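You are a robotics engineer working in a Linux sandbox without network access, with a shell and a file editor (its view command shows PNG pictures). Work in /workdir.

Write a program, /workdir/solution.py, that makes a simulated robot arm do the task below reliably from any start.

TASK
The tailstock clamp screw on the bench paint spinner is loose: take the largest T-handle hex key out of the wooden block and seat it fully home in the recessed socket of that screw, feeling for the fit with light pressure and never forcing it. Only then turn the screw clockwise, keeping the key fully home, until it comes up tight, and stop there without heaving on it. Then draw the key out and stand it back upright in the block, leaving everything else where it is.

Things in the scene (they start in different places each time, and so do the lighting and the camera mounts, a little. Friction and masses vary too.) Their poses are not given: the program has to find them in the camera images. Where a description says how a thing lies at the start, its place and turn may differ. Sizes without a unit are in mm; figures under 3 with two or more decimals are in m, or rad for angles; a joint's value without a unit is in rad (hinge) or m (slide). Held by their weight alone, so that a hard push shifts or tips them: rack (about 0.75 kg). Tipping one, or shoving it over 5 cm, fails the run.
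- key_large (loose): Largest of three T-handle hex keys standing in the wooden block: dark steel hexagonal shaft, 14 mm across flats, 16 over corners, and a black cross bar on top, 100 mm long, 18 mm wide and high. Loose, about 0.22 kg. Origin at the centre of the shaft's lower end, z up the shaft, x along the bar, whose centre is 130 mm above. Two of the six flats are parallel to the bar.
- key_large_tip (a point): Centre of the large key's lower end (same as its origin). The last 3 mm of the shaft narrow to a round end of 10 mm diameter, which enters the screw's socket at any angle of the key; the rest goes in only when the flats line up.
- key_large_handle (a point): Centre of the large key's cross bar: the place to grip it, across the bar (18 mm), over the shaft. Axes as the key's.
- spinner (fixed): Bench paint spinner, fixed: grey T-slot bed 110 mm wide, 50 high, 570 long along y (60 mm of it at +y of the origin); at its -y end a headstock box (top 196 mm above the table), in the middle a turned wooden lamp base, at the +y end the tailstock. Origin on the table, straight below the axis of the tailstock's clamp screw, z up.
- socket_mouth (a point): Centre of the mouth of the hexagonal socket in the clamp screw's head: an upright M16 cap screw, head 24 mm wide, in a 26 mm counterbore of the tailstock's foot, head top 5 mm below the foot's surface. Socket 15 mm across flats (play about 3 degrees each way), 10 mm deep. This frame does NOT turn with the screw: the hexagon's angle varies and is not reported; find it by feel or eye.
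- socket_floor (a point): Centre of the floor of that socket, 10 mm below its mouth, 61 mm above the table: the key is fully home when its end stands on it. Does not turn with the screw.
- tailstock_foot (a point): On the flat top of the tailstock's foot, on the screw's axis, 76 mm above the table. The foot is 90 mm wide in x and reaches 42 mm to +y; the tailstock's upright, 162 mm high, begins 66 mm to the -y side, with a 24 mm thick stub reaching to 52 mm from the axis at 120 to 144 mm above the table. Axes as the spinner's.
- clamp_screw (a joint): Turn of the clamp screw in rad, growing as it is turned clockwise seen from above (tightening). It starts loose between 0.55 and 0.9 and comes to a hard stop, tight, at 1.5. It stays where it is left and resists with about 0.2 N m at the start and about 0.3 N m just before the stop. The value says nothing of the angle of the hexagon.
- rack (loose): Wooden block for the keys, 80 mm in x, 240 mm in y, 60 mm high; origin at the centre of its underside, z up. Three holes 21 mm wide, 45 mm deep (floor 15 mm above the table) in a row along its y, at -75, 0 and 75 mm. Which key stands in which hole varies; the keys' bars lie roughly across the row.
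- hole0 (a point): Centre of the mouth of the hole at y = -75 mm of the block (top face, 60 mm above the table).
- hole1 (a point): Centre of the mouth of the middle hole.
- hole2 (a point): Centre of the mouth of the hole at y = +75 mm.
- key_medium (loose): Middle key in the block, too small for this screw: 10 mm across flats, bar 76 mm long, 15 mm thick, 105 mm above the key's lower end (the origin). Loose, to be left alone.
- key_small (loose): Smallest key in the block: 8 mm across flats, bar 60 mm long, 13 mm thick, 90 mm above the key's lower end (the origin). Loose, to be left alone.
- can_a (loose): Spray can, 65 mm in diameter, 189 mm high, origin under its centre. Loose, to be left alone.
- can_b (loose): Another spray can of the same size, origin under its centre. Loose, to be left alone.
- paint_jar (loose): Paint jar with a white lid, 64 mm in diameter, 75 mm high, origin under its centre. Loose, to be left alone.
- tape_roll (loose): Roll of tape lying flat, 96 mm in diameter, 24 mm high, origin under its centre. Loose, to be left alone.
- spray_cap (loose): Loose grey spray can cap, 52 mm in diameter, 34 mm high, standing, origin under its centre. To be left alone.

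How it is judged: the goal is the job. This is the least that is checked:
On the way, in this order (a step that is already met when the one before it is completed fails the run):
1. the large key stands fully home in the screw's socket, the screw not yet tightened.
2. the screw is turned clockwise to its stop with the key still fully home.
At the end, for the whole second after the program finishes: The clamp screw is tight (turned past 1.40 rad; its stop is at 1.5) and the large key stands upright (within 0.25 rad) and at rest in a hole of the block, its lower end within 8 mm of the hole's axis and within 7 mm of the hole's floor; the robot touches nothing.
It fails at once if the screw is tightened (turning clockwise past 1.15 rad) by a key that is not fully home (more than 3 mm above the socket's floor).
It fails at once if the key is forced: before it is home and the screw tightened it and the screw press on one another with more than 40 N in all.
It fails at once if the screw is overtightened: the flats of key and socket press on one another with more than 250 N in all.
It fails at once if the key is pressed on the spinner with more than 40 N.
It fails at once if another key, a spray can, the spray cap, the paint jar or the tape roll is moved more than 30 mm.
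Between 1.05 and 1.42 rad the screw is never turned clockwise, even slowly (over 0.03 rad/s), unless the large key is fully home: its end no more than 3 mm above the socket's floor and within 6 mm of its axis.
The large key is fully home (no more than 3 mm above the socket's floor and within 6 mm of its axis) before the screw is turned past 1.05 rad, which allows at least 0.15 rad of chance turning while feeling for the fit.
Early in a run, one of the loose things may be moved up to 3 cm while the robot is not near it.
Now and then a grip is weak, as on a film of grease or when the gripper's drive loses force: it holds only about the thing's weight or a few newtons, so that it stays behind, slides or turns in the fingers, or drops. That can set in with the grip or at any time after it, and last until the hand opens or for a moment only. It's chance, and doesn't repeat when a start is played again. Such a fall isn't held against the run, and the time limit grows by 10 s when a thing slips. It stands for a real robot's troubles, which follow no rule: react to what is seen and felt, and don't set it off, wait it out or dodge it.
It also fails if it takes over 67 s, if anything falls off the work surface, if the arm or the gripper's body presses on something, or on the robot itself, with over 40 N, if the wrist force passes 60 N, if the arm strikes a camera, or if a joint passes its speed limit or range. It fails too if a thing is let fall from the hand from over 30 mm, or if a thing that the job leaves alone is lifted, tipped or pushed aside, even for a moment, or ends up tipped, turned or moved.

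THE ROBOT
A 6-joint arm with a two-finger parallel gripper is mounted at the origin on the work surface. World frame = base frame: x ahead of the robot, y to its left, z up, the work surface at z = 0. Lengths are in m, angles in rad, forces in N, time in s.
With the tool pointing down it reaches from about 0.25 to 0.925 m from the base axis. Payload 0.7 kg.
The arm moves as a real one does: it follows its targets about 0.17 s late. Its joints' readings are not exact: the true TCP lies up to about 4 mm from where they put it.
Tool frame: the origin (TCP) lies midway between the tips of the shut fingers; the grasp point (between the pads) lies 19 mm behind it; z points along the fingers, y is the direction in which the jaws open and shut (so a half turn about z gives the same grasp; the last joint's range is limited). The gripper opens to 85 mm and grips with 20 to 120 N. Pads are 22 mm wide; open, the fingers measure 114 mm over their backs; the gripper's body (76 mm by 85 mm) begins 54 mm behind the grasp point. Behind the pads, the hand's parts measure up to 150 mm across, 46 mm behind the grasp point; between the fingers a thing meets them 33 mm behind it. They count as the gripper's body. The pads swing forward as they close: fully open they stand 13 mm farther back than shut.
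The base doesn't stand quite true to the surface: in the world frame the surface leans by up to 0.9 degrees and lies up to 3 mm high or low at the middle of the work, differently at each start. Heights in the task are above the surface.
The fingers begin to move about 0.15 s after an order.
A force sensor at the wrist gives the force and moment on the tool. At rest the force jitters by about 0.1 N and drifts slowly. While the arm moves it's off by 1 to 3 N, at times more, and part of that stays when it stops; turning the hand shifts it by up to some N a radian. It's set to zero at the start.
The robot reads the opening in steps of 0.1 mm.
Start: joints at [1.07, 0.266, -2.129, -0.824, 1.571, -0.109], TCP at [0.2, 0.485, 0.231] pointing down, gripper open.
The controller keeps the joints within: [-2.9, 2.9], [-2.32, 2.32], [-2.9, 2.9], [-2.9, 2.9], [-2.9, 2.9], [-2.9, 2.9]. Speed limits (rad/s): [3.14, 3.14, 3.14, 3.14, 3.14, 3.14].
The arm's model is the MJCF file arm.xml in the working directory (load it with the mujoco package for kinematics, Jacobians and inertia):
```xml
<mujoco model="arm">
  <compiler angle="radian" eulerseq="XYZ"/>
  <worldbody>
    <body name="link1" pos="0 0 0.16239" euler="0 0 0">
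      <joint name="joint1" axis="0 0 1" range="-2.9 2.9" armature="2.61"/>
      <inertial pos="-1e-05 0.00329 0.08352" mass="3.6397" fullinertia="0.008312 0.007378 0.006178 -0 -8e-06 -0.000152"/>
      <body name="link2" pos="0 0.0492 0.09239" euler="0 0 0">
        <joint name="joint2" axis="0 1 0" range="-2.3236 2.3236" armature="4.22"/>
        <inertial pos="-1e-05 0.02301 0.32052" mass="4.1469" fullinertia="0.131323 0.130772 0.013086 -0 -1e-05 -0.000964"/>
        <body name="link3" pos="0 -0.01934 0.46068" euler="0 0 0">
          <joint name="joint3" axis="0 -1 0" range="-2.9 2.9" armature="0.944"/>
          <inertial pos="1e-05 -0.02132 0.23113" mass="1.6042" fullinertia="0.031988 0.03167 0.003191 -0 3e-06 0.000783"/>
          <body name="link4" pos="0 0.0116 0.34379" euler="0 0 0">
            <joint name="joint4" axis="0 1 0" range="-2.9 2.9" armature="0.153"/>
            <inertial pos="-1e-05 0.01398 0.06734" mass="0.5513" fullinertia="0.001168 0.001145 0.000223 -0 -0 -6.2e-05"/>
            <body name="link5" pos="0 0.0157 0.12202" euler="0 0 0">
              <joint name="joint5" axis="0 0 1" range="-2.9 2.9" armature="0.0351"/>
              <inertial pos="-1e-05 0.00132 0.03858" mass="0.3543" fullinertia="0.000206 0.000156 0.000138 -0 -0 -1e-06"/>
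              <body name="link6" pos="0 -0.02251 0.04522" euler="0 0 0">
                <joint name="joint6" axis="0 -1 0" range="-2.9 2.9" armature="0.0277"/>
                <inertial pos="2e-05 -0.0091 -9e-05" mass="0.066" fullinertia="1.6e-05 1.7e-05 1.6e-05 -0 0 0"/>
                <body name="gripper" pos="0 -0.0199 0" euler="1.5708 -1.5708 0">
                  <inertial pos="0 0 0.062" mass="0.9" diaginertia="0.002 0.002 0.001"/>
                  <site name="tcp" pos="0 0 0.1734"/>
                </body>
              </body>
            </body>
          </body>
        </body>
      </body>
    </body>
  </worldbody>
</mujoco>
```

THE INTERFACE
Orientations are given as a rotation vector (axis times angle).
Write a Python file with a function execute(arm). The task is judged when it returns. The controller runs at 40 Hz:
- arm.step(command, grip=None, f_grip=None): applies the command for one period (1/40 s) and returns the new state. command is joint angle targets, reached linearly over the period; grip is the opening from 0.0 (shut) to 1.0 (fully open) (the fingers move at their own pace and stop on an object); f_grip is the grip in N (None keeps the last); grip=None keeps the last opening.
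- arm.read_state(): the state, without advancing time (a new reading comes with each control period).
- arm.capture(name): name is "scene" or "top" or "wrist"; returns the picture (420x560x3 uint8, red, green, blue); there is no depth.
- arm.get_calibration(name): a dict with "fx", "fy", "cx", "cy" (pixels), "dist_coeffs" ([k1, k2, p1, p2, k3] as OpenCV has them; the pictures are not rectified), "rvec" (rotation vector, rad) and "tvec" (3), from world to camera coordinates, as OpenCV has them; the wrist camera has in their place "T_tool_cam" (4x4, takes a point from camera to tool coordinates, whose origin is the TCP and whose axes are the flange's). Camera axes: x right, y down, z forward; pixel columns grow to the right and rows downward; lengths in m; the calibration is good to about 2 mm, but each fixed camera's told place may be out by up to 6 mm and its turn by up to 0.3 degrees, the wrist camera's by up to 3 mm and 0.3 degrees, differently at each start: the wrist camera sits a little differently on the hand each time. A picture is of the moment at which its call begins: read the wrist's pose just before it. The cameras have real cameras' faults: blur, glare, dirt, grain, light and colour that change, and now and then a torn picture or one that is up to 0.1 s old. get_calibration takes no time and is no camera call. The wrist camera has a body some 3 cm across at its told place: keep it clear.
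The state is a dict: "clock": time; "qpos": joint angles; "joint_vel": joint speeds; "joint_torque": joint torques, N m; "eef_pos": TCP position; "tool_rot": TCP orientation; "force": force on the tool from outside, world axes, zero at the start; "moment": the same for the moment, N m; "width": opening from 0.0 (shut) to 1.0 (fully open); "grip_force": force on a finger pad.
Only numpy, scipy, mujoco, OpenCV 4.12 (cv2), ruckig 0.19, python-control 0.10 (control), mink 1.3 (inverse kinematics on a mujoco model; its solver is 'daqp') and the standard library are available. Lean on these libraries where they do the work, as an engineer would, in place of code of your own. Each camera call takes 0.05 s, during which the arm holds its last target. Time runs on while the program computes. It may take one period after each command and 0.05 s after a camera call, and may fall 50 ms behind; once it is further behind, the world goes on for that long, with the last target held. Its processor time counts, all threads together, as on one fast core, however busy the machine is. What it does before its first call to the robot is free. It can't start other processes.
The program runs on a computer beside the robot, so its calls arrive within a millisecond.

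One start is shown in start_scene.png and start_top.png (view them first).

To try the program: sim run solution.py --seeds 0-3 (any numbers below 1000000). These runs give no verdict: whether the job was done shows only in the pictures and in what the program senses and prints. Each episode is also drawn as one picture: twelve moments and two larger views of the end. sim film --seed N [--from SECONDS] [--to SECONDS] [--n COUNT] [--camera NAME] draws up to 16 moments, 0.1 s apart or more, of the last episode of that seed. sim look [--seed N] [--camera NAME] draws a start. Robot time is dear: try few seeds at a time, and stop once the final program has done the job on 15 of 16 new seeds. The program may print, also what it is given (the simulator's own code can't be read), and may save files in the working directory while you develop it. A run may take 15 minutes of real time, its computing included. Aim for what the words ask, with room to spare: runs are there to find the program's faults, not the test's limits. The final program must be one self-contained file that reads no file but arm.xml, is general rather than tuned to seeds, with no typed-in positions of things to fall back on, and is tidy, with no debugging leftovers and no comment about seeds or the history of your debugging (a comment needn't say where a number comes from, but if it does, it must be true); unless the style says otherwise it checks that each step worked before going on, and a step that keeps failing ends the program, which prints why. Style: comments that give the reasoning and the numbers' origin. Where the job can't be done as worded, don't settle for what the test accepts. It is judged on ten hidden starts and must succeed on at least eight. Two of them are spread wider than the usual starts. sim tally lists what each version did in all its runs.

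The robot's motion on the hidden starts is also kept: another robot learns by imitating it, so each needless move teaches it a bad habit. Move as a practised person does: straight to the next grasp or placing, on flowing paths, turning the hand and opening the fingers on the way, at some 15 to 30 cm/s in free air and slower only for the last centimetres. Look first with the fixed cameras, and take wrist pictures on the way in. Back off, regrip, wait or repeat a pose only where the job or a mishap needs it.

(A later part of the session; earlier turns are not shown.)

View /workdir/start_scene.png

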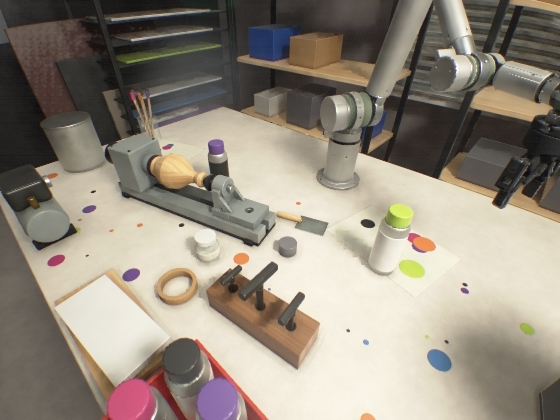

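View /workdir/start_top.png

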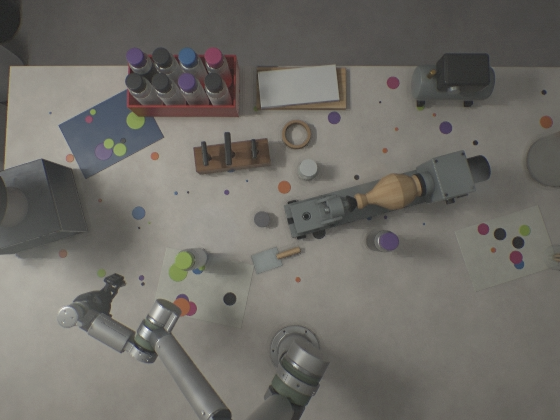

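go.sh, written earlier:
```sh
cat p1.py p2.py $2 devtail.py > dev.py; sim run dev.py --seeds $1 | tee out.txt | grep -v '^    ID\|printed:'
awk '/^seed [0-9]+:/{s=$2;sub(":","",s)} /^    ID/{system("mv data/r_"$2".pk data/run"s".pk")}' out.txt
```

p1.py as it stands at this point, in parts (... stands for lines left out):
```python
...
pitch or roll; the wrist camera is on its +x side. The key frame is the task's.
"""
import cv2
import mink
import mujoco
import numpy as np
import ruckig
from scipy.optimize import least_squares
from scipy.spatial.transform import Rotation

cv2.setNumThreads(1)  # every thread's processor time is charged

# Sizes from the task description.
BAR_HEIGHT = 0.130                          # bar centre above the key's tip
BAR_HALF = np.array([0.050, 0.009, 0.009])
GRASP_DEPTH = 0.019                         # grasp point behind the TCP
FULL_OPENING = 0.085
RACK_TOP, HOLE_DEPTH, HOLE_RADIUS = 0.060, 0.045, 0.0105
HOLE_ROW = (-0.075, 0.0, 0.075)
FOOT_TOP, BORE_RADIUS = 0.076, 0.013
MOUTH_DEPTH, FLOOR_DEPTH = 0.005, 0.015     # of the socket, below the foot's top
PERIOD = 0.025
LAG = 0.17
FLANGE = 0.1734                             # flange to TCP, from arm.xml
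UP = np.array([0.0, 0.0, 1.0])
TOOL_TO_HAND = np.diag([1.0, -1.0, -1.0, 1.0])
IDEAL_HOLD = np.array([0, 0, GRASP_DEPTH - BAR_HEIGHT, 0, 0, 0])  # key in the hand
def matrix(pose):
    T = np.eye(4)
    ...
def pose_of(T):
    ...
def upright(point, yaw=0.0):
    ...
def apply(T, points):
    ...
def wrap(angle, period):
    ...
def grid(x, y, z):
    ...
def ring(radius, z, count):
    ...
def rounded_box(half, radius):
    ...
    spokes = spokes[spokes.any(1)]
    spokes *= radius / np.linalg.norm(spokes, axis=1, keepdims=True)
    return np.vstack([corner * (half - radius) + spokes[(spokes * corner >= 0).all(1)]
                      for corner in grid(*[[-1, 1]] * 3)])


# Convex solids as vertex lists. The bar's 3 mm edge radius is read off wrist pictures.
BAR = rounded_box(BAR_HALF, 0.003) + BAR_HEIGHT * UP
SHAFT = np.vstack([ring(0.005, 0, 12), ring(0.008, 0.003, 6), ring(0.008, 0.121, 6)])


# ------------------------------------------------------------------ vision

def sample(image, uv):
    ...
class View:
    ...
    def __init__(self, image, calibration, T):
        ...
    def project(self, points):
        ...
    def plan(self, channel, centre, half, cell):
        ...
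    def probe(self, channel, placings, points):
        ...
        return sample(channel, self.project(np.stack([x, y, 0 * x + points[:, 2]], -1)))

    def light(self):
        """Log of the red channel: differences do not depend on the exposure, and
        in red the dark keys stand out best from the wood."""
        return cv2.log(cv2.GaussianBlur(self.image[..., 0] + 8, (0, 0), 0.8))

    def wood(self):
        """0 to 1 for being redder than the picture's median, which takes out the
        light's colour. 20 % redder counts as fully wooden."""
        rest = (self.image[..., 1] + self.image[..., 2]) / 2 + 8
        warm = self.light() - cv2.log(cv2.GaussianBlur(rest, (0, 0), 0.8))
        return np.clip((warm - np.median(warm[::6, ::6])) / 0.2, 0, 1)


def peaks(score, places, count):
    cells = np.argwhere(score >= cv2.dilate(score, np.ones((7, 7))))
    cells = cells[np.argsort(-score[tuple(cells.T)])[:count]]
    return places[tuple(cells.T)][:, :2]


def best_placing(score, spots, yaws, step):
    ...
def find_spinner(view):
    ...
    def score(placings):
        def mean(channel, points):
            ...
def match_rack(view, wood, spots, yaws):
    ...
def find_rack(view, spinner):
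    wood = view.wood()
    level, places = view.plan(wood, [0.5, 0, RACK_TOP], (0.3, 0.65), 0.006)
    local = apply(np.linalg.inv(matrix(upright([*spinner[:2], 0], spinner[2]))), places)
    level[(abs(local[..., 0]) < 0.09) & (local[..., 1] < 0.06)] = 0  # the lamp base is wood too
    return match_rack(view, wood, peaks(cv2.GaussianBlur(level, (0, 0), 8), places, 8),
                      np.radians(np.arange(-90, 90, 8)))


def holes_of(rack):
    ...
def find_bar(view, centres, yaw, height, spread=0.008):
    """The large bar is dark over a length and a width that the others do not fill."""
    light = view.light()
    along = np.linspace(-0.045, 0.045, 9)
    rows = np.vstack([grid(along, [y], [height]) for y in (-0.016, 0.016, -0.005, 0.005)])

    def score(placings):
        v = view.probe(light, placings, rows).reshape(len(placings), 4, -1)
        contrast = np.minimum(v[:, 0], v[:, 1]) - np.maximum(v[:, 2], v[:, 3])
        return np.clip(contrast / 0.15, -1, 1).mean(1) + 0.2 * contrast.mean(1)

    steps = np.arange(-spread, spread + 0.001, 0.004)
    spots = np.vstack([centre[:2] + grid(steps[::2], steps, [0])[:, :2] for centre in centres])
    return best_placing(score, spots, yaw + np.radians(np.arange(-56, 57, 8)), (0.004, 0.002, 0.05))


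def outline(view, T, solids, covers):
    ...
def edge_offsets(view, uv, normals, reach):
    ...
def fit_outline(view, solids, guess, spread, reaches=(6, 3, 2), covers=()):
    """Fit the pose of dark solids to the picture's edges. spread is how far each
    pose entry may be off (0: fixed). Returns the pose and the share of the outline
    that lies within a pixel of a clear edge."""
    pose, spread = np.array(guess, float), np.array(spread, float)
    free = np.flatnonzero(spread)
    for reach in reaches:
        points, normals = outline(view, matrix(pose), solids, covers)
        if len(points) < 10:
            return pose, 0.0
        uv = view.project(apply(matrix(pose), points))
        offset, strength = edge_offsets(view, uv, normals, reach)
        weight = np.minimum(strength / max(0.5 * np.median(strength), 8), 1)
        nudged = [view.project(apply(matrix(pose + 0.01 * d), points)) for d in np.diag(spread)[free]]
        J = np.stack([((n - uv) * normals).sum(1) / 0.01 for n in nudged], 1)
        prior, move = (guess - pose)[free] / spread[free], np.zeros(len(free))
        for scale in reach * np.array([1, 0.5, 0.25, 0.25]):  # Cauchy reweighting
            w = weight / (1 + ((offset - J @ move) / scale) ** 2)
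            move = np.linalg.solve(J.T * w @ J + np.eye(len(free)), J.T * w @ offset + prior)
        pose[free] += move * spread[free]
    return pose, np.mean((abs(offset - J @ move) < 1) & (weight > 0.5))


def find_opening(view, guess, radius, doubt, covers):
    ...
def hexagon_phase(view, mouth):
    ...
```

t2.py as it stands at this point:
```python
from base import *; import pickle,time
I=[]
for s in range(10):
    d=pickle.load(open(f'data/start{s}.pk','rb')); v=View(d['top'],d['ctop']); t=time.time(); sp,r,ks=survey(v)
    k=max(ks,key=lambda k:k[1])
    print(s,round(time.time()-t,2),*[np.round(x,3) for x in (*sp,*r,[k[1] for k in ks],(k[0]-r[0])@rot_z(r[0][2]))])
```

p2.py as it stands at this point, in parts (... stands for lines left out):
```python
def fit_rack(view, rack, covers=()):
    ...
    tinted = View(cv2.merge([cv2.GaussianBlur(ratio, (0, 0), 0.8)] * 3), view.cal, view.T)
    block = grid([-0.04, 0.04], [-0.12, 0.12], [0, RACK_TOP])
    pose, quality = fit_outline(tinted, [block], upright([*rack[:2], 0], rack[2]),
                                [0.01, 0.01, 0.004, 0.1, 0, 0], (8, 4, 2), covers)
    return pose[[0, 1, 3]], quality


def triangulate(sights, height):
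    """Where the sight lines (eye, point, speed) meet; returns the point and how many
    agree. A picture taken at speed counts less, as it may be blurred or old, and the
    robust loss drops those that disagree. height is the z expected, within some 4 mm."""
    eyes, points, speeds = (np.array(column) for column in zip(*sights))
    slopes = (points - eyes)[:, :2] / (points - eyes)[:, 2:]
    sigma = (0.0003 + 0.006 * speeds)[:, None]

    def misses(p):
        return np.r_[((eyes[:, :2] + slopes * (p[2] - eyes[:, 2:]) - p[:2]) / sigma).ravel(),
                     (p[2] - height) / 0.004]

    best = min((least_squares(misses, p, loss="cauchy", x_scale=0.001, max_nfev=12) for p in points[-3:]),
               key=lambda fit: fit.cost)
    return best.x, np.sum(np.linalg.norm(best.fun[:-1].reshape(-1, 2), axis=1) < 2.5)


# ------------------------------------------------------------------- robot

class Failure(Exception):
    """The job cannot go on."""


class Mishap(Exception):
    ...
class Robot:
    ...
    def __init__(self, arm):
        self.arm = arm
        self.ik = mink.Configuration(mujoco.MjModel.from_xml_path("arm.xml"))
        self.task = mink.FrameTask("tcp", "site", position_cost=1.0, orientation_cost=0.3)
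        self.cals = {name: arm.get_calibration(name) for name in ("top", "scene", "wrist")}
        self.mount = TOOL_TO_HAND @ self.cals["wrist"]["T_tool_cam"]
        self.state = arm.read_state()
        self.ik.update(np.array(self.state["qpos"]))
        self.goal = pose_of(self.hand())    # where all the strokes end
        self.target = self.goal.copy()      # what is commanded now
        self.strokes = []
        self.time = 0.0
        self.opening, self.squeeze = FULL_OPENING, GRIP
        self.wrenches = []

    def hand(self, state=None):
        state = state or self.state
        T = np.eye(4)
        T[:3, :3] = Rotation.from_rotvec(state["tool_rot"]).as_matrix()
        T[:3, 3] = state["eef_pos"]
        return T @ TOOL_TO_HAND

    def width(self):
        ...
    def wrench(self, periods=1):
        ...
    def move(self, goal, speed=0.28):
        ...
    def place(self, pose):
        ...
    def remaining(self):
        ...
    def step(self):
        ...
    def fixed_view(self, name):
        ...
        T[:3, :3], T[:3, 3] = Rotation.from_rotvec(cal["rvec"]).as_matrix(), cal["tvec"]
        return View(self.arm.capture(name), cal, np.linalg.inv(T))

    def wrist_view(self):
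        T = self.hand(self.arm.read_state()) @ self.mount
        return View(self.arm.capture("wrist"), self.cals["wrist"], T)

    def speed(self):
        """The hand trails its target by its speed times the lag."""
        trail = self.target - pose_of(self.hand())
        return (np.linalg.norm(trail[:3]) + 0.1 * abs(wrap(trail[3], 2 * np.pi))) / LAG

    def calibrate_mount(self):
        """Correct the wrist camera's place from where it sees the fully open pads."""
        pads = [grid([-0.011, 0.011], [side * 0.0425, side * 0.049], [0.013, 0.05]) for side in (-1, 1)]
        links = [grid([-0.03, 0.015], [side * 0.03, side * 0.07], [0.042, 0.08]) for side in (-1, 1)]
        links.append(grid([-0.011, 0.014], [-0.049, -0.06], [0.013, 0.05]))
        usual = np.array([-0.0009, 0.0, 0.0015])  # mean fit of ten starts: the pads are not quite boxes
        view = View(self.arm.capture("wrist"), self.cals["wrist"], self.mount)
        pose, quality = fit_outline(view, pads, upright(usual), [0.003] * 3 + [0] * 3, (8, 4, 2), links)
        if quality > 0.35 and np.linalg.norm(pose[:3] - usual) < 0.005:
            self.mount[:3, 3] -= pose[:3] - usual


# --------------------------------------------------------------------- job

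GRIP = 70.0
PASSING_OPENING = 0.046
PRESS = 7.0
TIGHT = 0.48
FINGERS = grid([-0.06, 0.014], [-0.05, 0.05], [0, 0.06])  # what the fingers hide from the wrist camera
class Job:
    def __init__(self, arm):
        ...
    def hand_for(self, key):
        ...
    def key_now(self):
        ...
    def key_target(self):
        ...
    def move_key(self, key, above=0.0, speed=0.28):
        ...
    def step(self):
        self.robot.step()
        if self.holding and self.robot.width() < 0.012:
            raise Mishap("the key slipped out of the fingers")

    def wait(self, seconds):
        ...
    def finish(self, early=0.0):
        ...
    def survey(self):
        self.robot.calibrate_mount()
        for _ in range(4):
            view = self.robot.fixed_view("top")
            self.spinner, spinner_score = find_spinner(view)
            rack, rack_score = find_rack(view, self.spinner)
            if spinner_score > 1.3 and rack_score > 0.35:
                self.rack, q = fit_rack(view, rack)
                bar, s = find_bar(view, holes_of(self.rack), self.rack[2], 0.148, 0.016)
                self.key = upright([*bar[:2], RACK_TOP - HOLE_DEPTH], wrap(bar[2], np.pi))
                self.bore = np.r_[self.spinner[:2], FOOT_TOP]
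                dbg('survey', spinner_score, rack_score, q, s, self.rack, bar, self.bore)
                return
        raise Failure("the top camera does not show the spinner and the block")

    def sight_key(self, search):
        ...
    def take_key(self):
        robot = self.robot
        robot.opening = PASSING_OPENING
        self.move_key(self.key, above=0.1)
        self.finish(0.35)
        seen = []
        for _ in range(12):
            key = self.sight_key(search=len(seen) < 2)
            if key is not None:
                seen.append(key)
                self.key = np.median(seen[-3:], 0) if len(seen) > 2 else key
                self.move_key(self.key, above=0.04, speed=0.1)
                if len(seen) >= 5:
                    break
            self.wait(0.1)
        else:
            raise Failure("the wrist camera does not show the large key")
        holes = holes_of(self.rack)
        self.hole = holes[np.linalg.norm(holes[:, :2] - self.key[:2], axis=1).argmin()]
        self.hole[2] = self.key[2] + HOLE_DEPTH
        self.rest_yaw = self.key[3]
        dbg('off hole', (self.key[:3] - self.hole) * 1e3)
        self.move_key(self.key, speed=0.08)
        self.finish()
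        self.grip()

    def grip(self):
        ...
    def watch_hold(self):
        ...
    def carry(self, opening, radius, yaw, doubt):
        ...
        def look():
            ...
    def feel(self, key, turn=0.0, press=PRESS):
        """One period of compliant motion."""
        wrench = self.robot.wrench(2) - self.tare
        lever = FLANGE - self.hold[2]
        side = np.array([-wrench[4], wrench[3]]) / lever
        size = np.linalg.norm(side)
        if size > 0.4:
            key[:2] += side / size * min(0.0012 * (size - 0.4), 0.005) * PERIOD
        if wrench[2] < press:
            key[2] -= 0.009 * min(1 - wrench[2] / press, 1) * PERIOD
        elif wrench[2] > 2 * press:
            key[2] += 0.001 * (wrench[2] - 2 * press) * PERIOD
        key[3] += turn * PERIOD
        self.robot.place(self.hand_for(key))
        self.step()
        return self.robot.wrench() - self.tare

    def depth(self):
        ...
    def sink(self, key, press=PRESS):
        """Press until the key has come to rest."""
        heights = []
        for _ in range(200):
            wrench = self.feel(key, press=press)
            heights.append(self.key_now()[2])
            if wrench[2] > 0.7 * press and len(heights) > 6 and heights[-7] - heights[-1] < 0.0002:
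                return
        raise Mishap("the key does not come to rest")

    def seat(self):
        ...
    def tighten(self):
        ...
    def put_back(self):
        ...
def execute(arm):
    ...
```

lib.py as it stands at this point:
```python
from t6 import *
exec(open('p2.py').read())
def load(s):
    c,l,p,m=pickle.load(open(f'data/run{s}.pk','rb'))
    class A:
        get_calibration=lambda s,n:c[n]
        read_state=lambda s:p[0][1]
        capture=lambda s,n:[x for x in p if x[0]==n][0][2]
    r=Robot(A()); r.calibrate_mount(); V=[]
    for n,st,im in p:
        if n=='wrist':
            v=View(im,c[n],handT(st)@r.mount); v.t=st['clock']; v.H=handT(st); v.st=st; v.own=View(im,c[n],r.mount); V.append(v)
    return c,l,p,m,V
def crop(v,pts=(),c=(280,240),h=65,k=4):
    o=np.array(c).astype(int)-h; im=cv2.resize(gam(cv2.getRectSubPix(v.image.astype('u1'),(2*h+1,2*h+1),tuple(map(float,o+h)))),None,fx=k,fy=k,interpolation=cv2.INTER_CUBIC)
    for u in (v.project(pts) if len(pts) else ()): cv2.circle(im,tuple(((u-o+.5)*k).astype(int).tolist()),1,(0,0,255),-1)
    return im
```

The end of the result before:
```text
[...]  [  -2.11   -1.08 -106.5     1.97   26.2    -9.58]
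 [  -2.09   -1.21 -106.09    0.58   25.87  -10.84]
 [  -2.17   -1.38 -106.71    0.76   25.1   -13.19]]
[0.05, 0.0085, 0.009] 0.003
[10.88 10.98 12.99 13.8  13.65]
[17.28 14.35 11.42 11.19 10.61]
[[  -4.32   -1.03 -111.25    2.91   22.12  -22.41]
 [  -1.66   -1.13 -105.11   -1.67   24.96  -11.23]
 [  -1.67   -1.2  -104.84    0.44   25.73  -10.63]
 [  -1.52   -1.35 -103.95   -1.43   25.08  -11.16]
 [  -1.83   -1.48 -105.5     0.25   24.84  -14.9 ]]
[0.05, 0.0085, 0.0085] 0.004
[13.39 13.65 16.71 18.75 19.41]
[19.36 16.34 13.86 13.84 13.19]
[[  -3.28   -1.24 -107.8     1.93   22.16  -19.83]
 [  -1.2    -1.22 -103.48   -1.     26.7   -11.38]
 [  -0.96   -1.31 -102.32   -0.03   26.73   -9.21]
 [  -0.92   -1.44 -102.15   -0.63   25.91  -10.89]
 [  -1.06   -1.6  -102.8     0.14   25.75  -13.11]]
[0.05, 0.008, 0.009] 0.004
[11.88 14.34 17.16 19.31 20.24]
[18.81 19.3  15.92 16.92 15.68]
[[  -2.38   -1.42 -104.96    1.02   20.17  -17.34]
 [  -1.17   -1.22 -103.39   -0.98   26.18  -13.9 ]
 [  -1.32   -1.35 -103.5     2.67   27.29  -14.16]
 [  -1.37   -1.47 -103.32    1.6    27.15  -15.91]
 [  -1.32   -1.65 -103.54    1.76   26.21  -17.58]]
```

```bash
cd /workdir; python - <<'E'
s=open('p1.py').read()
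s=s.replace("along = np.linspace(-0.045, 0.045, 9)","along = np.array([-47, -43, -39, -20, 20, 39, 43, 47]) / 1000  # the next bar ends at 38 mm")
s=s.replace("contrast / 0.15, -1, 1).mean(1) + 0.2 *","contrast / 0.08, -0.5, 1).mean(1) + 0.2 *")
s=s.replace("BAR = rounded_box(BAR_HALF, 0.003)","BAR = rounded_box(BAR_HALF, 0.004)")
s=s.replace("""        prior, move = (guess - pose)[free] / spread[free], np.zeros(len(free))
""","""        # One more unknown: blur and glare move all edges in or out by a part of a pixel.
        J = np.c_[J, np.full(len(J), 0.5)]
        prior, move = np.r_[(guess - pose)[free] / spread[free], 0], np.zeros(len(free) + 1)
""").replace("np.eye(len(free))","np.eye(len(move))").replace("+= move * spread","+= move[:-1] * spread")
open('p1.py','w').write(s)
E
cat > t9.py <<'E'
from lib import *
for s in range(10):
    d=pickle.load(open(f'data/start{s}.pk','rb')); v=fixedv(d['top'],d['ctop']); sp,a=find_spinner(v); r,b=find_rack(v,sp); r,q=fit_rack(v,r)
    ks=[find_bar(v,[h],r[2],.146,.016) for h in holes_of(r)]; i=np.argmax([k[1] for k in ks]); k=ks[i][0]; po,q2=fit_outline(v,[BAR],upright([*k[:2],.015],k[2]),[.01,.01,0,.2,0,0],(2,1.5))
    print(s,np.r_[q,q2],np.array([k[1] for k in ks]),(po[:2]-holes_of(r)[i,:2])*1e3)
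for s in (0,1):
    c,l,p,m,V=load(s); X=[x[2] for x in m if x[1]=='sight']
    print(np.array([fit_outline(v,[BAR],upright(x[0][:3]/1e3,x[0][3]/1e3),[.01,.01,.02,.1,0,0])[0][2]*1e3 for v,x in zip(V[1:],X)]))
for v in V[6:]:
    po,q=fit_outline(v.own,[BAR-.13*UP,SHAFT-.13*UP],upright(.022*UP),[.004,.0003,.003,.004,.04,.01],covers=[FINGERS]); print(po*1e3,apply(matrix(po),-.13*UP)*1e3,round(q,2))
E
python t9.py
```

```text
0 [0.98 0.87] [0.84 0.45 0.8 ] [ 2.25 -3.86]
1 [0.93 0.98] [0.68 1.09 0.85] [ 0.85 -1.18]
2 [0.97 0.9 ] [0.73 1.1  0.84] [ 0.7  -1.99]
3 [0.65 0.37] [0.63 0.64 0.57] [-13.57 -11.53]
4 [0.84 0.94] [0.95 0.44 0.6 ] [-0.92 -3.75]
5 [0.93 0.81] [0.45 1.05 0.5 ] [-2.94 -3.82]
6 [0.93 1.  ] [1.09 0.94 0.55] [1.01 1.48]
7 [0.94 0.94] [0.85 0.41 1.08] [-2.9  -3.05]
8 [0.95 0.96] [1.07 0.43 0.52] [-2.09 -2.83]
9 [0.85 0.98] [1.07 0.5  0.65] [-1.85 -3.05]
[14.62 15.04 14.64 16.13 19.53]
[14.02 13.92 12.99 13.53 13.07]
[  0.21   0.17  26.6    2.48  82.42 -13.37] [ -10.49   -1.6  -102.95] 0.68
[  0.15   0.16  26.43   2.47  79.6  -13.53] [ -10.18   -1.62 -103.14] 0.72
[ 0.27  0.19 26.55  1.28 68.23  5.24] [  -8.59    0.86 -103.15] 0.75
[ 0.44  0.26 25.6   1.93 23.69 -1.17] [  -2.64    0.1  -104.36] 0.74
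[  0.48   0.22  23.57   1.34 -43.46  -7.56] [   6.13   -0.75 -106.31] 0.78
[  0.72   0.34  25.41   3.44  15.9  -15.82] [  -1.34   -1.73 -104.56] 0.76
[ 0.77  0.32 24.2   2.52  8.72 -8.77] [  -0.36   -0.82 -105.79] 0.88
[ 0.58  0.24 23.77  2.    9.08 -5.83] [  -0.6    -0.52 -106.22] 0.86
[  0.65   0.23  24.21   1.89  15.92 -12.57] [  -1.42   -1.41 -105.77] 0.79
[  0.7    0.26  25.23   3.01  17.7  -14.94] [  -1.6    -1.68 -104.73] 0.8
[ 2.19  0.14 25.54  1.69 36.96 -7.33] [  -2.61   -0.82 -104.37] 0.88
[ 2.11  0.09 25.24  0.21 20.86  4.69] [  -0.6     0.7  -104.73] 0.81
[ 2.05  0.06 25.36  0.59 26.93 -4.1 ] [  -1.45   -0.47 -104.59] 0.89
[ 2.05  0.05 25.39  0.71 27.39 -3.75] [  -1.51   -0.44 -104.56] 1.0
[ 2.02  0.05 25.49  0.68 27.36 -4.11] [  -1.53   -0.49 -104.46] 1.0
[ 2.07  0.06 25.38  0.65 27.47 -4.09] [  -1.5    -0.47 -104.57] 1.0
[ 2.05  0.07 25.45  0.57 26.82 -3.48] [  -1.43   -0.39 -104.5 ] 0.93
[ 2.02  0.06 25.64  0.57 27.43 -3.84] [  -1.55   -0.44 -104.31] 1.0
[ 2.02  0.06 25.67  0.5  26.96 -4.2 ] [  -1.48   -0.49 -104.29] 1.0
[ 1.98  0.08 25.59  0.82 27.7  -5.08] [  -1.62   -0.59 -104.36] 0.99
[ 2.04  0.08 25.62  0.87 26.95 -6.02] [  -1.47   -0.7  -104.34] 1.0
[ 1.97  0.07 25.57  0.76 26.77 -6.04] [  -1.51   -0.71 -104.38] 1.0
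[ 1.98  0.08 25.57  0.88 27.64 -5.7 ] [  -1.61   -0.67 -104.38] 0.98
[ 2.07  0.11 25.68  1.17 27.13 -6.85] [  -1.46   -0.78 -104.27] 0.94
```

```bash
cd /workdir; sim film --seed 1 --from 9.8 --to 14 --n 4 --camera wrist | tee o; python -c "
from lib import *
im=cv2.imread(open('o').read().split()[-1]); print(im.shape); cv2.imwrite('n.png',im)
d=pickle.load(open('data/start3.pk','rb')); v=fixedv(d['top'],d['ctop']); sp,a=find_spinner(v); r,b=find_rack(v,sp); print(r); r,q=fit_rack(v,r); print(r); v2=fixedv(d['scene'],d['cscene'])
mont([crop(x,holes_of(r),x.project(holes_of(r)[1]),70,4) for x in (v,v2,View(cv2.merge([v.wood()*255]*3),v.cal,v.T))],3)"
```

View /workdir/m.png

View /workdir/n.png

```text
picture: /workdir/pics/part_0_1.png
(900, 1200, 3)
[ 0.42  0.32 -0.08]
[ 0.42  0.32 -0.05]
```

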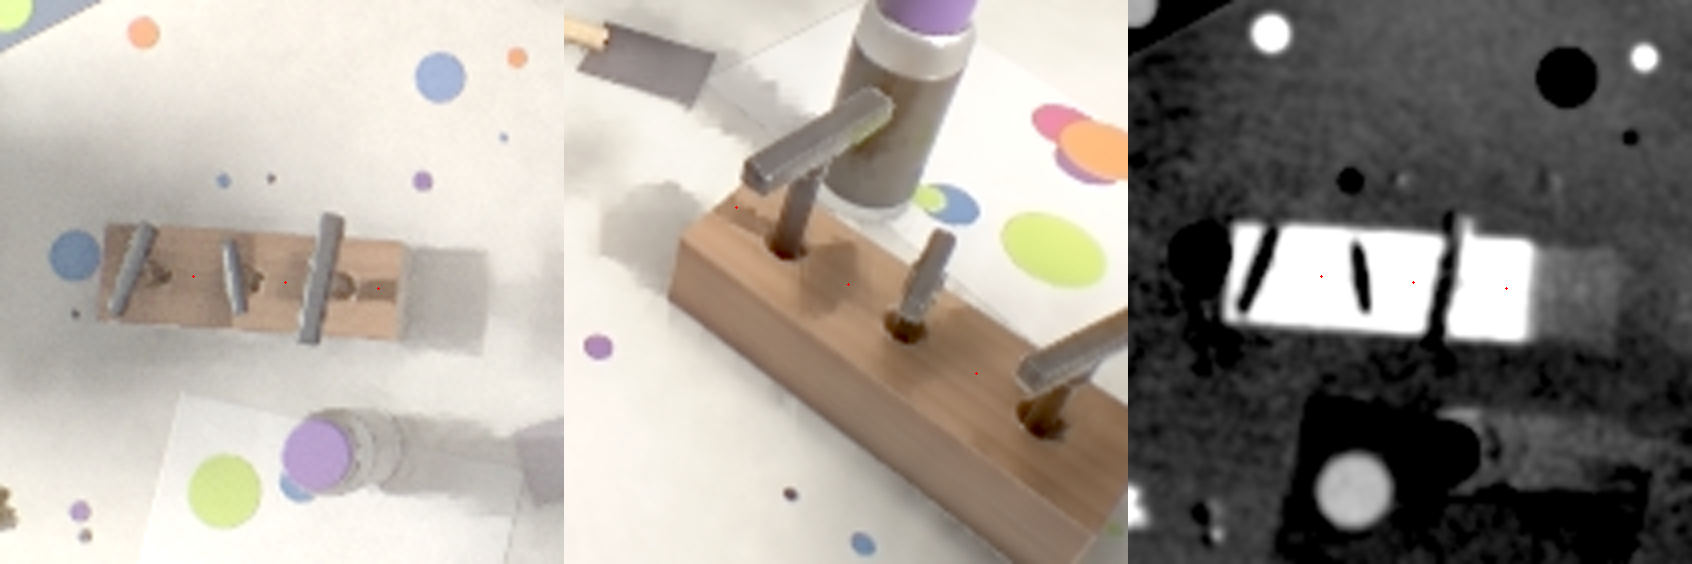

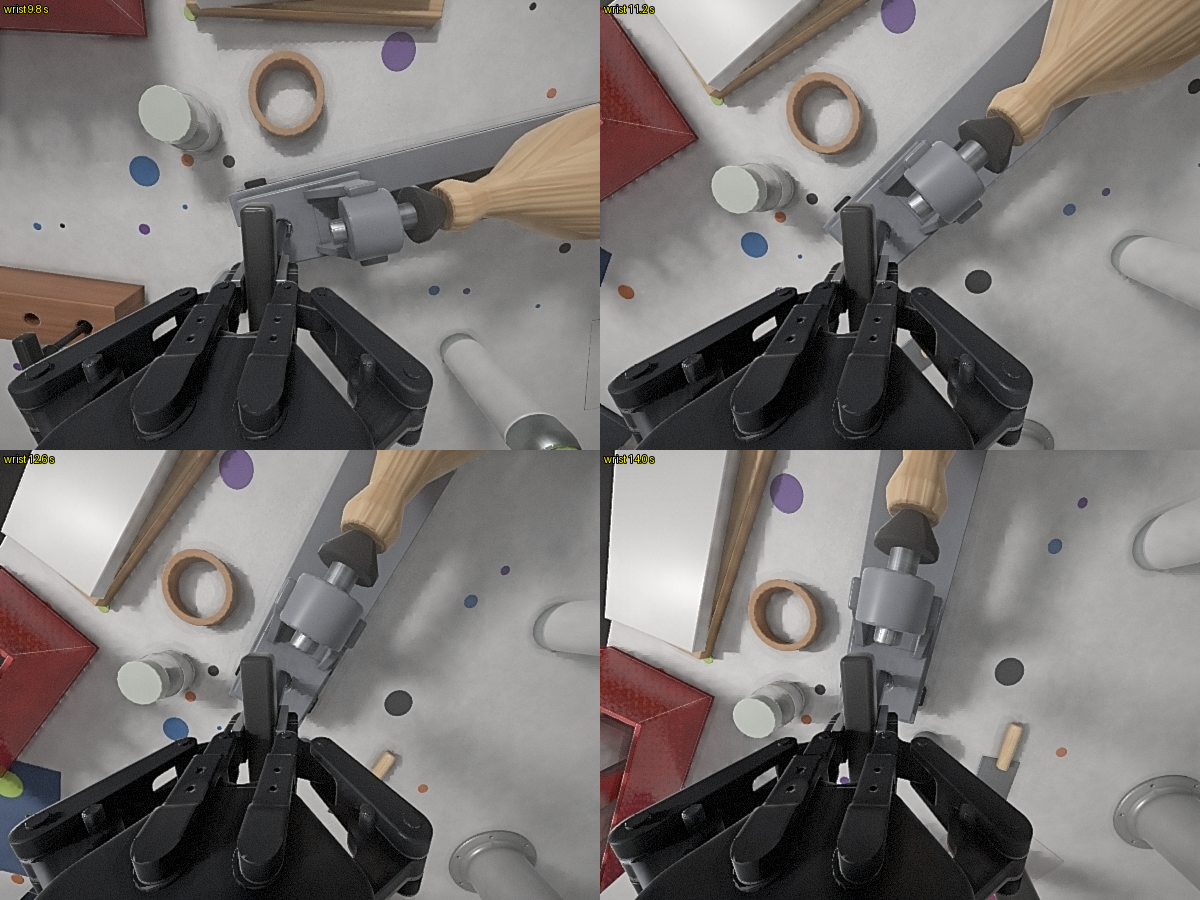

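```bash
cd /workdir; python - <<'E'
s=open('p1.py').read()
a=s.index('    def wood(self)'); b=s.index('def peaks')
s=s[:a]+'''    def wood(self):
        """0 to 1 for being redder than the median of the wide surroundings, which
        takes out the light's colour. 25 % redder counts as fully wooden."""
        rest = (self.image[..., 1] + self.image[..., 2]) / 2 + 8
        warm = self.light() - cv2.log(cv2.GaussianBlur(rest, (0, 0), 0.8))
        ambient = median_filter(warm[10::20, 10::20], 13)
        return np.clip((warm - cv2.resize(ambient, warm.shape[::-1])) / 0.25, 0, 1)


'''+s[b:]
s=s.replace("from scipy.optimize","from scipy.ndimage import median_filter\nfrom scipy.optimize")
s=s.replace('''    return match_rack(view, wood, peaks(cv2.GaussianBlur(level, (0, 0), 8), places, 8),
                      np.radians(np.arange(-90, 90, 8)))''','''    # The keys break up the patch, so a peak may lie anywhere along the block.
    around = grid([-0.025, 0, 0.025], np.arange(-4, 5) * 0.02, [0])[:, :2]
    spots = np.vstack([peak + around for peak in peaks(cv2.GaussianBlur(level, (0, 0), 8), places, 6)])
    return match_rack(view, wood, spots, np.radians(np.arange(-90, 90, 8)))''')
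open('p1.py','w').write(s)

s=open('p2.py').read()
a=s.index('def triangulate'); b=s.index('# ------------------------------------------------------------------- robot')
s=s[:a]+'''def at_height(view, point, z):
    """The point at height z on the same sight line."""
    return view.eye + (point - view.eye) * (z - view.eye[2]) / (point[2] - view.eye[2])


def triangulate(sights, height):
    """Where the sight lines (view, point) meet, and how many of them agree on it.

    Motion blur makes a picture trail the pose by some 6 ms (fitted to trial runs).
    Left out, that spoils the height by millimetres, so it is a fourth unknown. Pictures
    taken at speed count less, and the robust loss drops the old and torn ones."""
    points = np.array([at_height(view, point, height) for view, point in sights])
    rays = points - [view.eye for view, _ in sights]
    drifts = np.array([view.drift(point) for view, point in sights])
    sigma = 0.0002 + 0.0015 * np.linalg.norm(drifts, axis=1, keepdims=True)

    def misses(p):
        seen = points[:, :2] + rays[:, :2] / rays[:, 2:] * (p[2] - height) + drifts[:, :2] * p[3]
        return np.r_[((seen - p[:2]) / sigma).ravel(), (p[2] - height) / 0.008, (p[3] - 0.006) / 0.005]

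    best = min((least_squares(misses, np.r_[p, 0.006], loss="cauchy", x_scale=0.001, max_nfev=20)
                for p in points[-3:]), key=lambda fit: fit.cost)
    return best.x[:3], np.sum(np.linalg.norm(best.fun[:-2].reshape(-1, 2), axis=1) < 3)


'''+s[b:]
s=s.replace('''        T = self.hand(self.arm.read_state()) @ self.mount
        return View(self.arm.capture("wrist"), self.cals["wrist"], T)
''','''        state = self.arm.read_state()
        image = self.arm.capture("wrist")
        cameras = []
        for age in (0.0, MOMENT):
            self.fk.update(state["qpos"] - age * state["joint_vel"])
            tool = self.fk.get_transform_frame_to_world("tcp", "site").as_matrix()
            cameras.append(tool @ TOOL_TO_HAND @ self.mount)
        return WristView(image, self.cals["wrist"], *cameras, self.mount)
''')
s=s.replace('''        self.ik = mink.Configuration(mujoco.MjModel.from_xml_path("arm.xml"))
''','''        model = mujoco.MjModel.from_xml_path("arm.xml")
        self.ik, self.fk = mink.Configuration(model), mink.Configuration(model)
''')
s=s.replace('''def triangulate''','''class WristView(View):
    """A view from the moving hand; earlier is the camera's pose a MOMENT before."""

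    def __init__(self, image, calibration, T, earlier, mount):
        super().__init__(image, calibration, T)
        self.earlier = View(self.image, calibration, earlier)
        self.in_hand = View(self.image, calibration, mount)
        self.hand = T @ np.linalg.inv(mount)

    def drift(self, point):
        """How far a sighted point must be shifted per second that the picture is old."""
        then = apply(self.earlier.T @ np.linalg.inv(self.T), point)
        return (at_height(self.earlier, then, point[2]) - point) / MOMENT


def triangulate''')
s=s.replace('''    def hand(self, state=None):
        state = state or self.state
''','''    def hand(self):
''').replace('from_rotvec(state["tool_rot"])','from_rotvec(self.state["tool_rot"])').replace('= state["eef_pos"]','= self.state["eef_pos"]')
a=s.index('    def speed(self)'); b=s.index('    def calibrate_mount'); s=s[:a]+s[b:]
s=s[:s.index('# --------------------------------------------------------------------- job')]
open('p2.py','w').write(s)
E
sed -i 's/^LAG = 0.17/MOMENT = 0.01                               # a short time, for differences/' p1.py
sed -i 's/p2.py \$2/p2.py p3.py $2/' go.sh; sed -i "s/^exec(open('p2.py').read())/exec(open('p2.py').read()+open('p3.py').read())/" lib.py
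cat > p3.py <<'E'
# --------------------------------------------------------------------- job

GRIP = 70.0             # on pads 22 mm wide this holds 1.5 N m about the shaft
PASSING_OPENING = 0.046  # 14 mm each side of the bar, and well clear of the next key
PRESS = 6.0             # light pressure: forcing begins at 40 N
# The screw runs at up to 0.3 N m. The 250 N allowed on the flats, at a lever of about
# 3.5 mm, make 0.9 N m. TIGHT lies nearer the first, leaving room for the arm's lag.
BITE, TIGHT = 0.1, 0.45
FINGERS = grid([-0.06, 0.014], [-0.05, 0.05], [0, 0.06])  # what they hide from the wrist camera


class Job:
    def __init__(self, arm):
        self.robot = Robot(arm)
        self.hold = IDEAL_HOLD.copy()
        self.holding = False

    def hand_for(self, key):
        return pose_of(matrix(key) @ np.linalg.inv(matrix(self.hold)))

    def key_now(self):
        return pose_of(self.robot.hand() @ matrix(self.hold))

    def key_target(self):
        return pose_of(matrix(self.robot.target) @ matrix(self.hold))

    def gap_to(self, point):
        return np.linalg.norm(self.key_target()[:2] - point[:2])

    def move_key(self, key, above=0.0, speed=0.28):
        self.robot.move(self.hand_for(key + upright(above * UP)), speed)

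    def step(self):
        self.robot.step()
        if self.holding and self.robot.width() < 0.01:
            raise Mishap("the key slipped out of the fingers")

    def wait(self, seconds):
        for _ in range(round(seconds / PERIOD)):
            self.step()

    def finish(self, early=0.0):
        while self.robot.remaining() > early:
            self.step()

    def survey(self):
        self.robot.calibrate_mount()
        for _ in range(4):
            view = self.robot.fixed_view("top")
            self.spinner, spinner_score = find_spinner(view)
            rack, rack_score = find_rack(view, self.spinner)
            if spinner_score > 1.3 and rack_score > 0.35:
                self.rack, q = fit_rack(view, rack)
                bar, s = find_bar(view, holes_of(self.rack), self.rack[2], 0.146, 0.012)
                self.key = upright([*bar[:2], RACK_TOP - HOLE_DEPTH], wrap(bar[2], np.pi))
                self.bore = np.r_[self.spinner[:2], FOOT_TOP]
                dbg('survey', spinner_score, rack_score, q, s, self.rack, bar, self.bore)
                return
        raise Failure("the top camera does not show the spinner and the block")

    def sight_key(self, search):
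        view = self.robot.wrist_view()
        covers = [apply(view.hand, FINGERS)]
        key, rack = upright([*self.key[:2], RACK_TOP - HOLE_DEPTH], self.key[3]), self.rack
        if search:
            steps = np.arange(-2, 3) * 0.016
            rack, _ = match_rack(view, view.wood(), rack[:2] + grid(steps, steps, [0])[:, :2], rack[2] + np.array([-0.15, 0, 0.15]))
        rack, rack_quality = fit_rack(view, rack, covers)
        if rack_quality > 0.4:
            self.rack = rack
        if search:
            bar, _ = find_bar(view, holes_of(self.rack), self.rack[2], 0.146, 0.016)
            key = upright([*bar[:2], key[2]], key[3] + wrap(bar[2] - key[3], np.pi))
        key, quality = fit_outline(view, [BAR], key, [0.01, 0.01, 0.005, 0.2, 0, 0], covers=covers)
        dbg('sight', key[:4] * 1e3, quality, rack * 1e3, rack_quality)
        return key if quality > 0.6 else None

    def take_key(self):
        robot = self.robot
        robot.opening = PASSING_OPENING
        self.move_key(self.key, above=0.1)
        self.finish(0.6)
        seen, lined_up = [], 0
        for _ in range(20):
            key = self.sight_key(search=len(seen) < 3)
            if key is not None:
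                seen.append(key)
                self.key = np.median(seen[-3:], 0) if len(seen) > 2 else key
                lined_up += self.gap_to(self.key) < 0.015 and abs(self.key_target()[3] - self.key[3]) < 0.1
                self.move_key(self.key, above=0.045 if lined_up else 0.1)
                if lined_up >= 3:
                    break
            self.wait(0.1)
        else:
            raise Failure("the wrist camera does not show the large key")
        self.key[2] = np.median(seen, 0)[2]
        holes = holes_of(self.rack)
        self.hole = holes[np.linalg.norm(holes[:, :2] - self.key[:2], axis=1).argmin()]
        self.hole[2] = self.key[2] + HOLE_DEPTH
        self.rest_yaw = self.key[3]
        dbg('off hole', (self.key[:3] - self.hole) * 1e3, self.key[2] * 1e3)
        self.move_key(self.key, speed=0.08)
        self.finish()
        self.grip()

    def grip(self):
        robot = self.robot
        robot.opening = 0.0
        for _ in range(24):
            self.step()
            if robot.state["grip_force"] > 0.8 * GRIP:
                break
        self.holding = True
        self.holds = []

    def watch_hold(self):
        view = self.robot.wrist_view()
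        to_bar = matrix(upright(BAR_HEIGHT * UP))
        bar, quality = fit_outline(view.in_hand, [BAR - BAR_HEIGHT * UP, SHAFT - BAR_HEIGHT * UP], upright(GRASP_DEPTH * UP),
                                    [0.004, 0.0003, 0.003, 0.004, 0.04, 0.01], covers=[FINGERS])
        hold = pose_of(matrix(bar) @ np.linalg.inv(to_bar))
        dbg('hold', hold * 1e3, bar[:3] * 1e3, quality)
        if quality > 0.75 and min(self.gap_to(self.hole), self.gap_to(self.bore) * 3) > 0.06:
            self.holds.append(hold)
            self.hold = np.median(self.holds[-9:], 0)
        return view

    def carry(self, opening, radius, yaw, doubt):
        robot = self.robot
        start = self.key_target()
        self.move_key(upright([*start[:2], 0.15], start[3]), speed=0.2)
        while self.key_target()[2] < 0.095:
            self.watch_hold()
            self.wait(0.1)
        way = (opening - start[:3]) * [1, 1, 0]
        way /= np.linalg.norm(way)
        short = opening - 0.035 * way
        self.move_key(upright([*short[:2], 0.15], yaw))
        sights, lowered = [], False
        def look():
            view = self.watch_hold()
            if self.gap_to(opening) < 0.25:
                covers = [apply(view.hand @ matrix(self.hold), solid) for solid in (BAR, SHAFT)] + [apply(view.hand, FINGERS)]
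                point, quality = find_opening(view, opening, radius, doubt, covers)
                dbg('open', point * 1e3, quality, (self.key_now()[:3]-point)*1e3)
                if quality > 0.6:
                    sights.append((view, point))
            self.wait(0.1)
        while robot.remaining() > 0.4:
            look()
            if not lowered and self.gap_to(short) < 0.11:
                self.move_key(upright(short, yaw), above=0.02, speed=0.1)
                lowered = True
        self.move_key(upright(short + 0.02 * way, yaw), above=0.015, speed=0.03)
        for _ in range(4):
            look()
        point, agree = triangulate(sights, opening[2])
        dbg('tri', point * 1e3, agree, len(sights), 'hold', self.hold * 1e3, np.std(self.holds[-9:], 0)[:3] * 1e3)
        return point, sights

    def feel(self, key, turn=0.0, press=PRESS, give=0.4):
        """One period of compliant motion."""
        wrench = self.robot.wrench(2) - self.tare
        side = np.array([-wrench[4], wrench[3]]) / (FLANGE - self.hold[2])
        size = np.linalg.norm(side)
        if size > give:
            key[:2] += side / size * min(0.0012 * (size - give), 0.005) * PERIOD
        if wrench[2] < press:
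            key[2] -= 0.008 * min(1 - wrench[2] / press, 1) * PERIOD
        elif wrench[2] > 2 * PRESS:
            key[2] += 0.001 * (wrench[2] - 2 * PRESS) * PERIOD
        key[3] += turn * PERIOD
        self.robot.place(self.hand_for(key))
        self.step()
        return self.robot.wrench() - self.tare

    def depth(self):
        return self.bore[2] - self.key_now()[2]

    def sink(self, key, press=PRESS):
        """Press until the key has come to rest."""
        heights = []
        for _ in range(200):
            wrench = self.feel(key, press=press)
            heights.append(self.key_now()[2])
            if wrench[2] > 0.7 * press and len(heights) > 6 and heights[-7] - heights[-1] < 0.0002:
                return
        raise Mishap("the key does not come to rest")

    def seat(self):
        robot = self.robot
        way = self.bore - self.key[:3]
        best = np.arctan2(way[1], way[0]) + np.pi / 2
        yaw = best + np.clip(wrap(self.key[3] - best, 2 * np.pi), -0.3, 0.3)
        self.bore, sights = self.carry(self.bore, BORE_RADIUS, yaw, 0.02)
        ph = [hexagon_phase(v, at_height(v, p, self.bore[2]) - MOUTH_DEPTH * UP) for v, p in sights[-5:]]
        dbg('hex', np.abs(ph), np.degrees(np.angle(ph)) / 6)
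        yaw += wrap(np.angle(sum(ph)) / 6 - yaw, np.pi / 3)
        key = upright(self.bore, yaw)
        self.move_key(key, above=0.007, speed=0.12)
        self.finish(0.2)
        self.move_key(key, speed=0.02)
        self.finish(0.1)
        self.tare = robot.wrench(6)
        key[2] = self.key_target()[2]
        self.sink(key)
        first = self.depth()
        self.watch_hold()
        dbg('first', first * 1e3, (self.key_now()[:3] - self.bore) * 1e3, np.degrees(yaw))
        if first < 0.012:
            for _ in range(160):
                w = self.feel(key, 0.3)
                if self.depth() > max(first + 0.0015, 0.0105) or abs(w[5]) > 0.1:
                    break
            else:
                raise Failure("no fit")
            key[3] = self.key_now()[3]
            dbg('drop', self.depth() * 1e3, np.degrees(key[3]), w)
            self.sink(key)
        dbg('home', (self.key_now()[:3] - self.bore) * 1e3)
        if self.depth() < 0.012:
            raise Failure("not home")

    def tighten(self):
        key = self.key_target()
        start = self.key_now()[3]
        bit = None
        while True:
            turned = start - self.key_now()[3]
            w = self.feel(key, -np.interp(start - key[3], [0, 0.08, 0.45, 0.6], [0.25, 0.5, 0.5, 0.2]))
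            if bit is None and w[5] > 0.1:
                bit = self.key_now()[3]; dbg('bite', np.degrees(bit), (self.key_now()[:3] - self.bore) * 1e3)
            if w[5] > TIGHT:
                break
            if turned > 1.5 or bit is None and turned > .4:
                raise Failure("no stop")
        dbg('tight', turned, w, (self.key_now()[:3] - self.bore) * 1e3)
        key[3] = self.key_now()[3] + 0.06
        for _ in range(10):
            self.feel(key)

    def put_back(self):
        robot = self.robot
        start = self.key_target()
        self.move_key(start, above=0.02, speed=0.04)
        self.finish(0.2)
        self.move_key(upright([*start[:2], 0.15], start[3]), speed=0.2)
        self.wait(0.2)
        self.holds = []
        key = upright(self.hole, self.rest_yaw)
        self.move_key(key, above=0.15 - key[2])
        while robot.remaining() > 0.35:
            self.watch_hold()
            self.wait(0.15)
        self.move_key(key, above=0.008, speed=0.15)
        self.finish(0.2)
        self.move_key(key, above=-0.041, speed=0.05)
        self.tare = robot.wrench(10)
        self.finish(0.05)
        key = self.key_target()
        for _ in range(80):
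            if self.feel(key)[2] > 3:
                break
        dbg('down', (self.key_now()[:3] - self.hole) * 1e3, self.hold * 1e3)
        self.holding = False
        robot.opening = PASSING_OPENING
        self.wait(0.35)
        self.move_key(key, above=0.08)
        self.finish()
        self.wait(0.2)
        self.sight_key(False)


def execute(arm):
    job = Job(arm)
    try:
        job.survey()
        job.take_key()
        job.seat()
        job.tighten()
        job.put_back()
    except (Failure, Mishap) as why:
        print("Stopped:", why)
E
python t9.py | head -10; sh go.sh 0-3
```

```text
0 [0.98 0.88] [0.84 0.44 0.8 ] [ 2.24 -3.84]
1 [0.93 0.98] [0.68 1.09 0.85] [ 0.85 -1.19]
2 [0.97 0.9 ] [0.71 1.1  0.84] [ 0.7  -1.96]
3 [0.88 1.  ] [1.07 0.26 0.62] [-2.7  -8.55]
4 [0.84 0.94] [0.97 0.44 0.6 ] [-0.98 -3.83]
5 [0.73 0.32] [0.56 0.84 0.85] [20.5  -5.02]
6 [0.93 1.  ] [1.09 0.94 0.55] [1.   1.49]
7 [0.94 0.94] [0.85 0.41 1.08] [-2.9  -3.05]
8 [0.93 0.96] [1.07 0.44 0.52] [-2.04 -2.74]
9 [0.71 0.5 ] [1.04 0.5  0.67] [12.08  8.15]
seed 0: ran (12.42 s)
  peaks (forces smoothed over 0.04 s; joint_speed as a share of its limit): {'wrist_N': 12.38, 'joint_speed': 0.24}
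    0.10 survey 2.08 0.53 0.98 0.85 [0.46, 0.26, 0.21] [0.48, 0.19, 0.44] [0.52, -0.09, 0.08]
    2.25 off hole [3.81, -0.6, -45.0] 12.64
    6.33 tri [510.36, -88.5, 86.37] 7.0 11.0 hold [-3.38, 1.89, -109.1, 0.22, -7.78, 13.35] [0.2, 0.3, 0.12]
    6.33 hex [0.01, 0.01, 0.02, 0.02, 0.04] [8.33, -20.66, -20.23, -19.57, -18.76]
    10.05 first 17.49 [1.06, -0.58, -17.49] 40.8
    10.05 home [1.06, -0.58, -17.49]
    Stopped: no stop
seed 1: ran (22.07 s)
  peaks (forces smoothed over 0.04 s; joint_speed as a share of its limit): {'wrist_N': 14.25, 'joint_speed': 0.32}
    0.10 survey 1.99 0.81 0.94 1.09 [0.39, 0.38, -0.1] [0.39, 0.37, -0.31] [0.54, 0.02, 0.08]
    1.85 off hole [3.76, 0.4, -45.0] 14.09
    6.22 tri [544.23, 7.68, 74.83] 7.0 10.0 hold [-2.21, -0.6, -112.36, -0.17, 23.77, -4.01] [0.1, 0.14, 0.14]
    6.22 hex [0.01, 0.01, 0.01, 0.03, 0.03] [6.06, 6.41, 8.34, 0.32, 5.07]
    10.07 first 17.15 [0.22, -0.58, -17.15] 4.28
    10.07 home [0.22, -0.58, -17.15]
    10.65 bite -5.31 [0.42, -0.68, -17.21]
    13.60 tight 0.99 [1.97, -2.15, 4.33, -0.86, -0.81, 0.46] [-1.58, 0.76, -17.16]
    19.20 down [0.08, 0.2, -45.42] [-2.28, -0.54, -112.08, -0.38, 22.07, -3.49]
seed 2: ran (22.57 s)
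  peaks (forces smoothed over 0.04 s; joint_speed as a share of its limit): {'wrist_N': 18.48, 'joint_speed': 0.25}
    0.10 survey 2.16 0.81 0.97 1.09 [0.62, 0.25, -0.05] [0.62, 0.25, 0.26] [0.53, -0.09, 0.08]
    2.50 off hole [2.57, -1.6, -45.0] 13.45
    6.88 tri [511.89, -94.33, 73.42] 11.0 11.0 hold [-1.76, 1.42, -112.12, -1.31, 5.66, 11.14] [1.65, 0.34, 0.94]
    6.88 hex [0.0, 0.02, 0.02, 0.03, 0.02] [27.93, -20.67, -19.21, -20.36, -19.59]
    10.80 first 17.83 [0.96, -0.38, -17.83] -20.24
    10.80 home [0.96, -0.38, -17.83]
    11.18 bite -24.57 [1.19, -0.73, -17.92]
    14.32 tight 0.98 [0.58, 0.67, 10.86, -0.01, -0.2, 0.47] [-0.6, -0.11, -17.86]
    19.70 down [0.3, 0.36, -43.59] [-1.48, 1.3, -110.28, -0.74, 1.47, 9.75]
seed 3: ran (5.5 s)
  peaks (forces smoothed over 0.04 s; joint_speed as a share of its limit): {'wrist_N': 0.81, 'joint_speed': 0.21}
    0.10 survey 2.06 0.75 0.86 1.07 [0.42, 0.36, -0.04] [0.42, 0.28, -0.15] [0.49, -0.2, 0.08]
    Stopped: the wrist camera does not show the large key
seed 0 drawn, picture: /workdir/pics/film_17_0.png
seed 1 drawn, picture: /workdir/pics/film_17_1.png
seed 2 drawn, picture: /workdir/pics/film_17_2.png
seed 3 drawn, picture: /workdir/pics/film_17_3.png
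4 run
```

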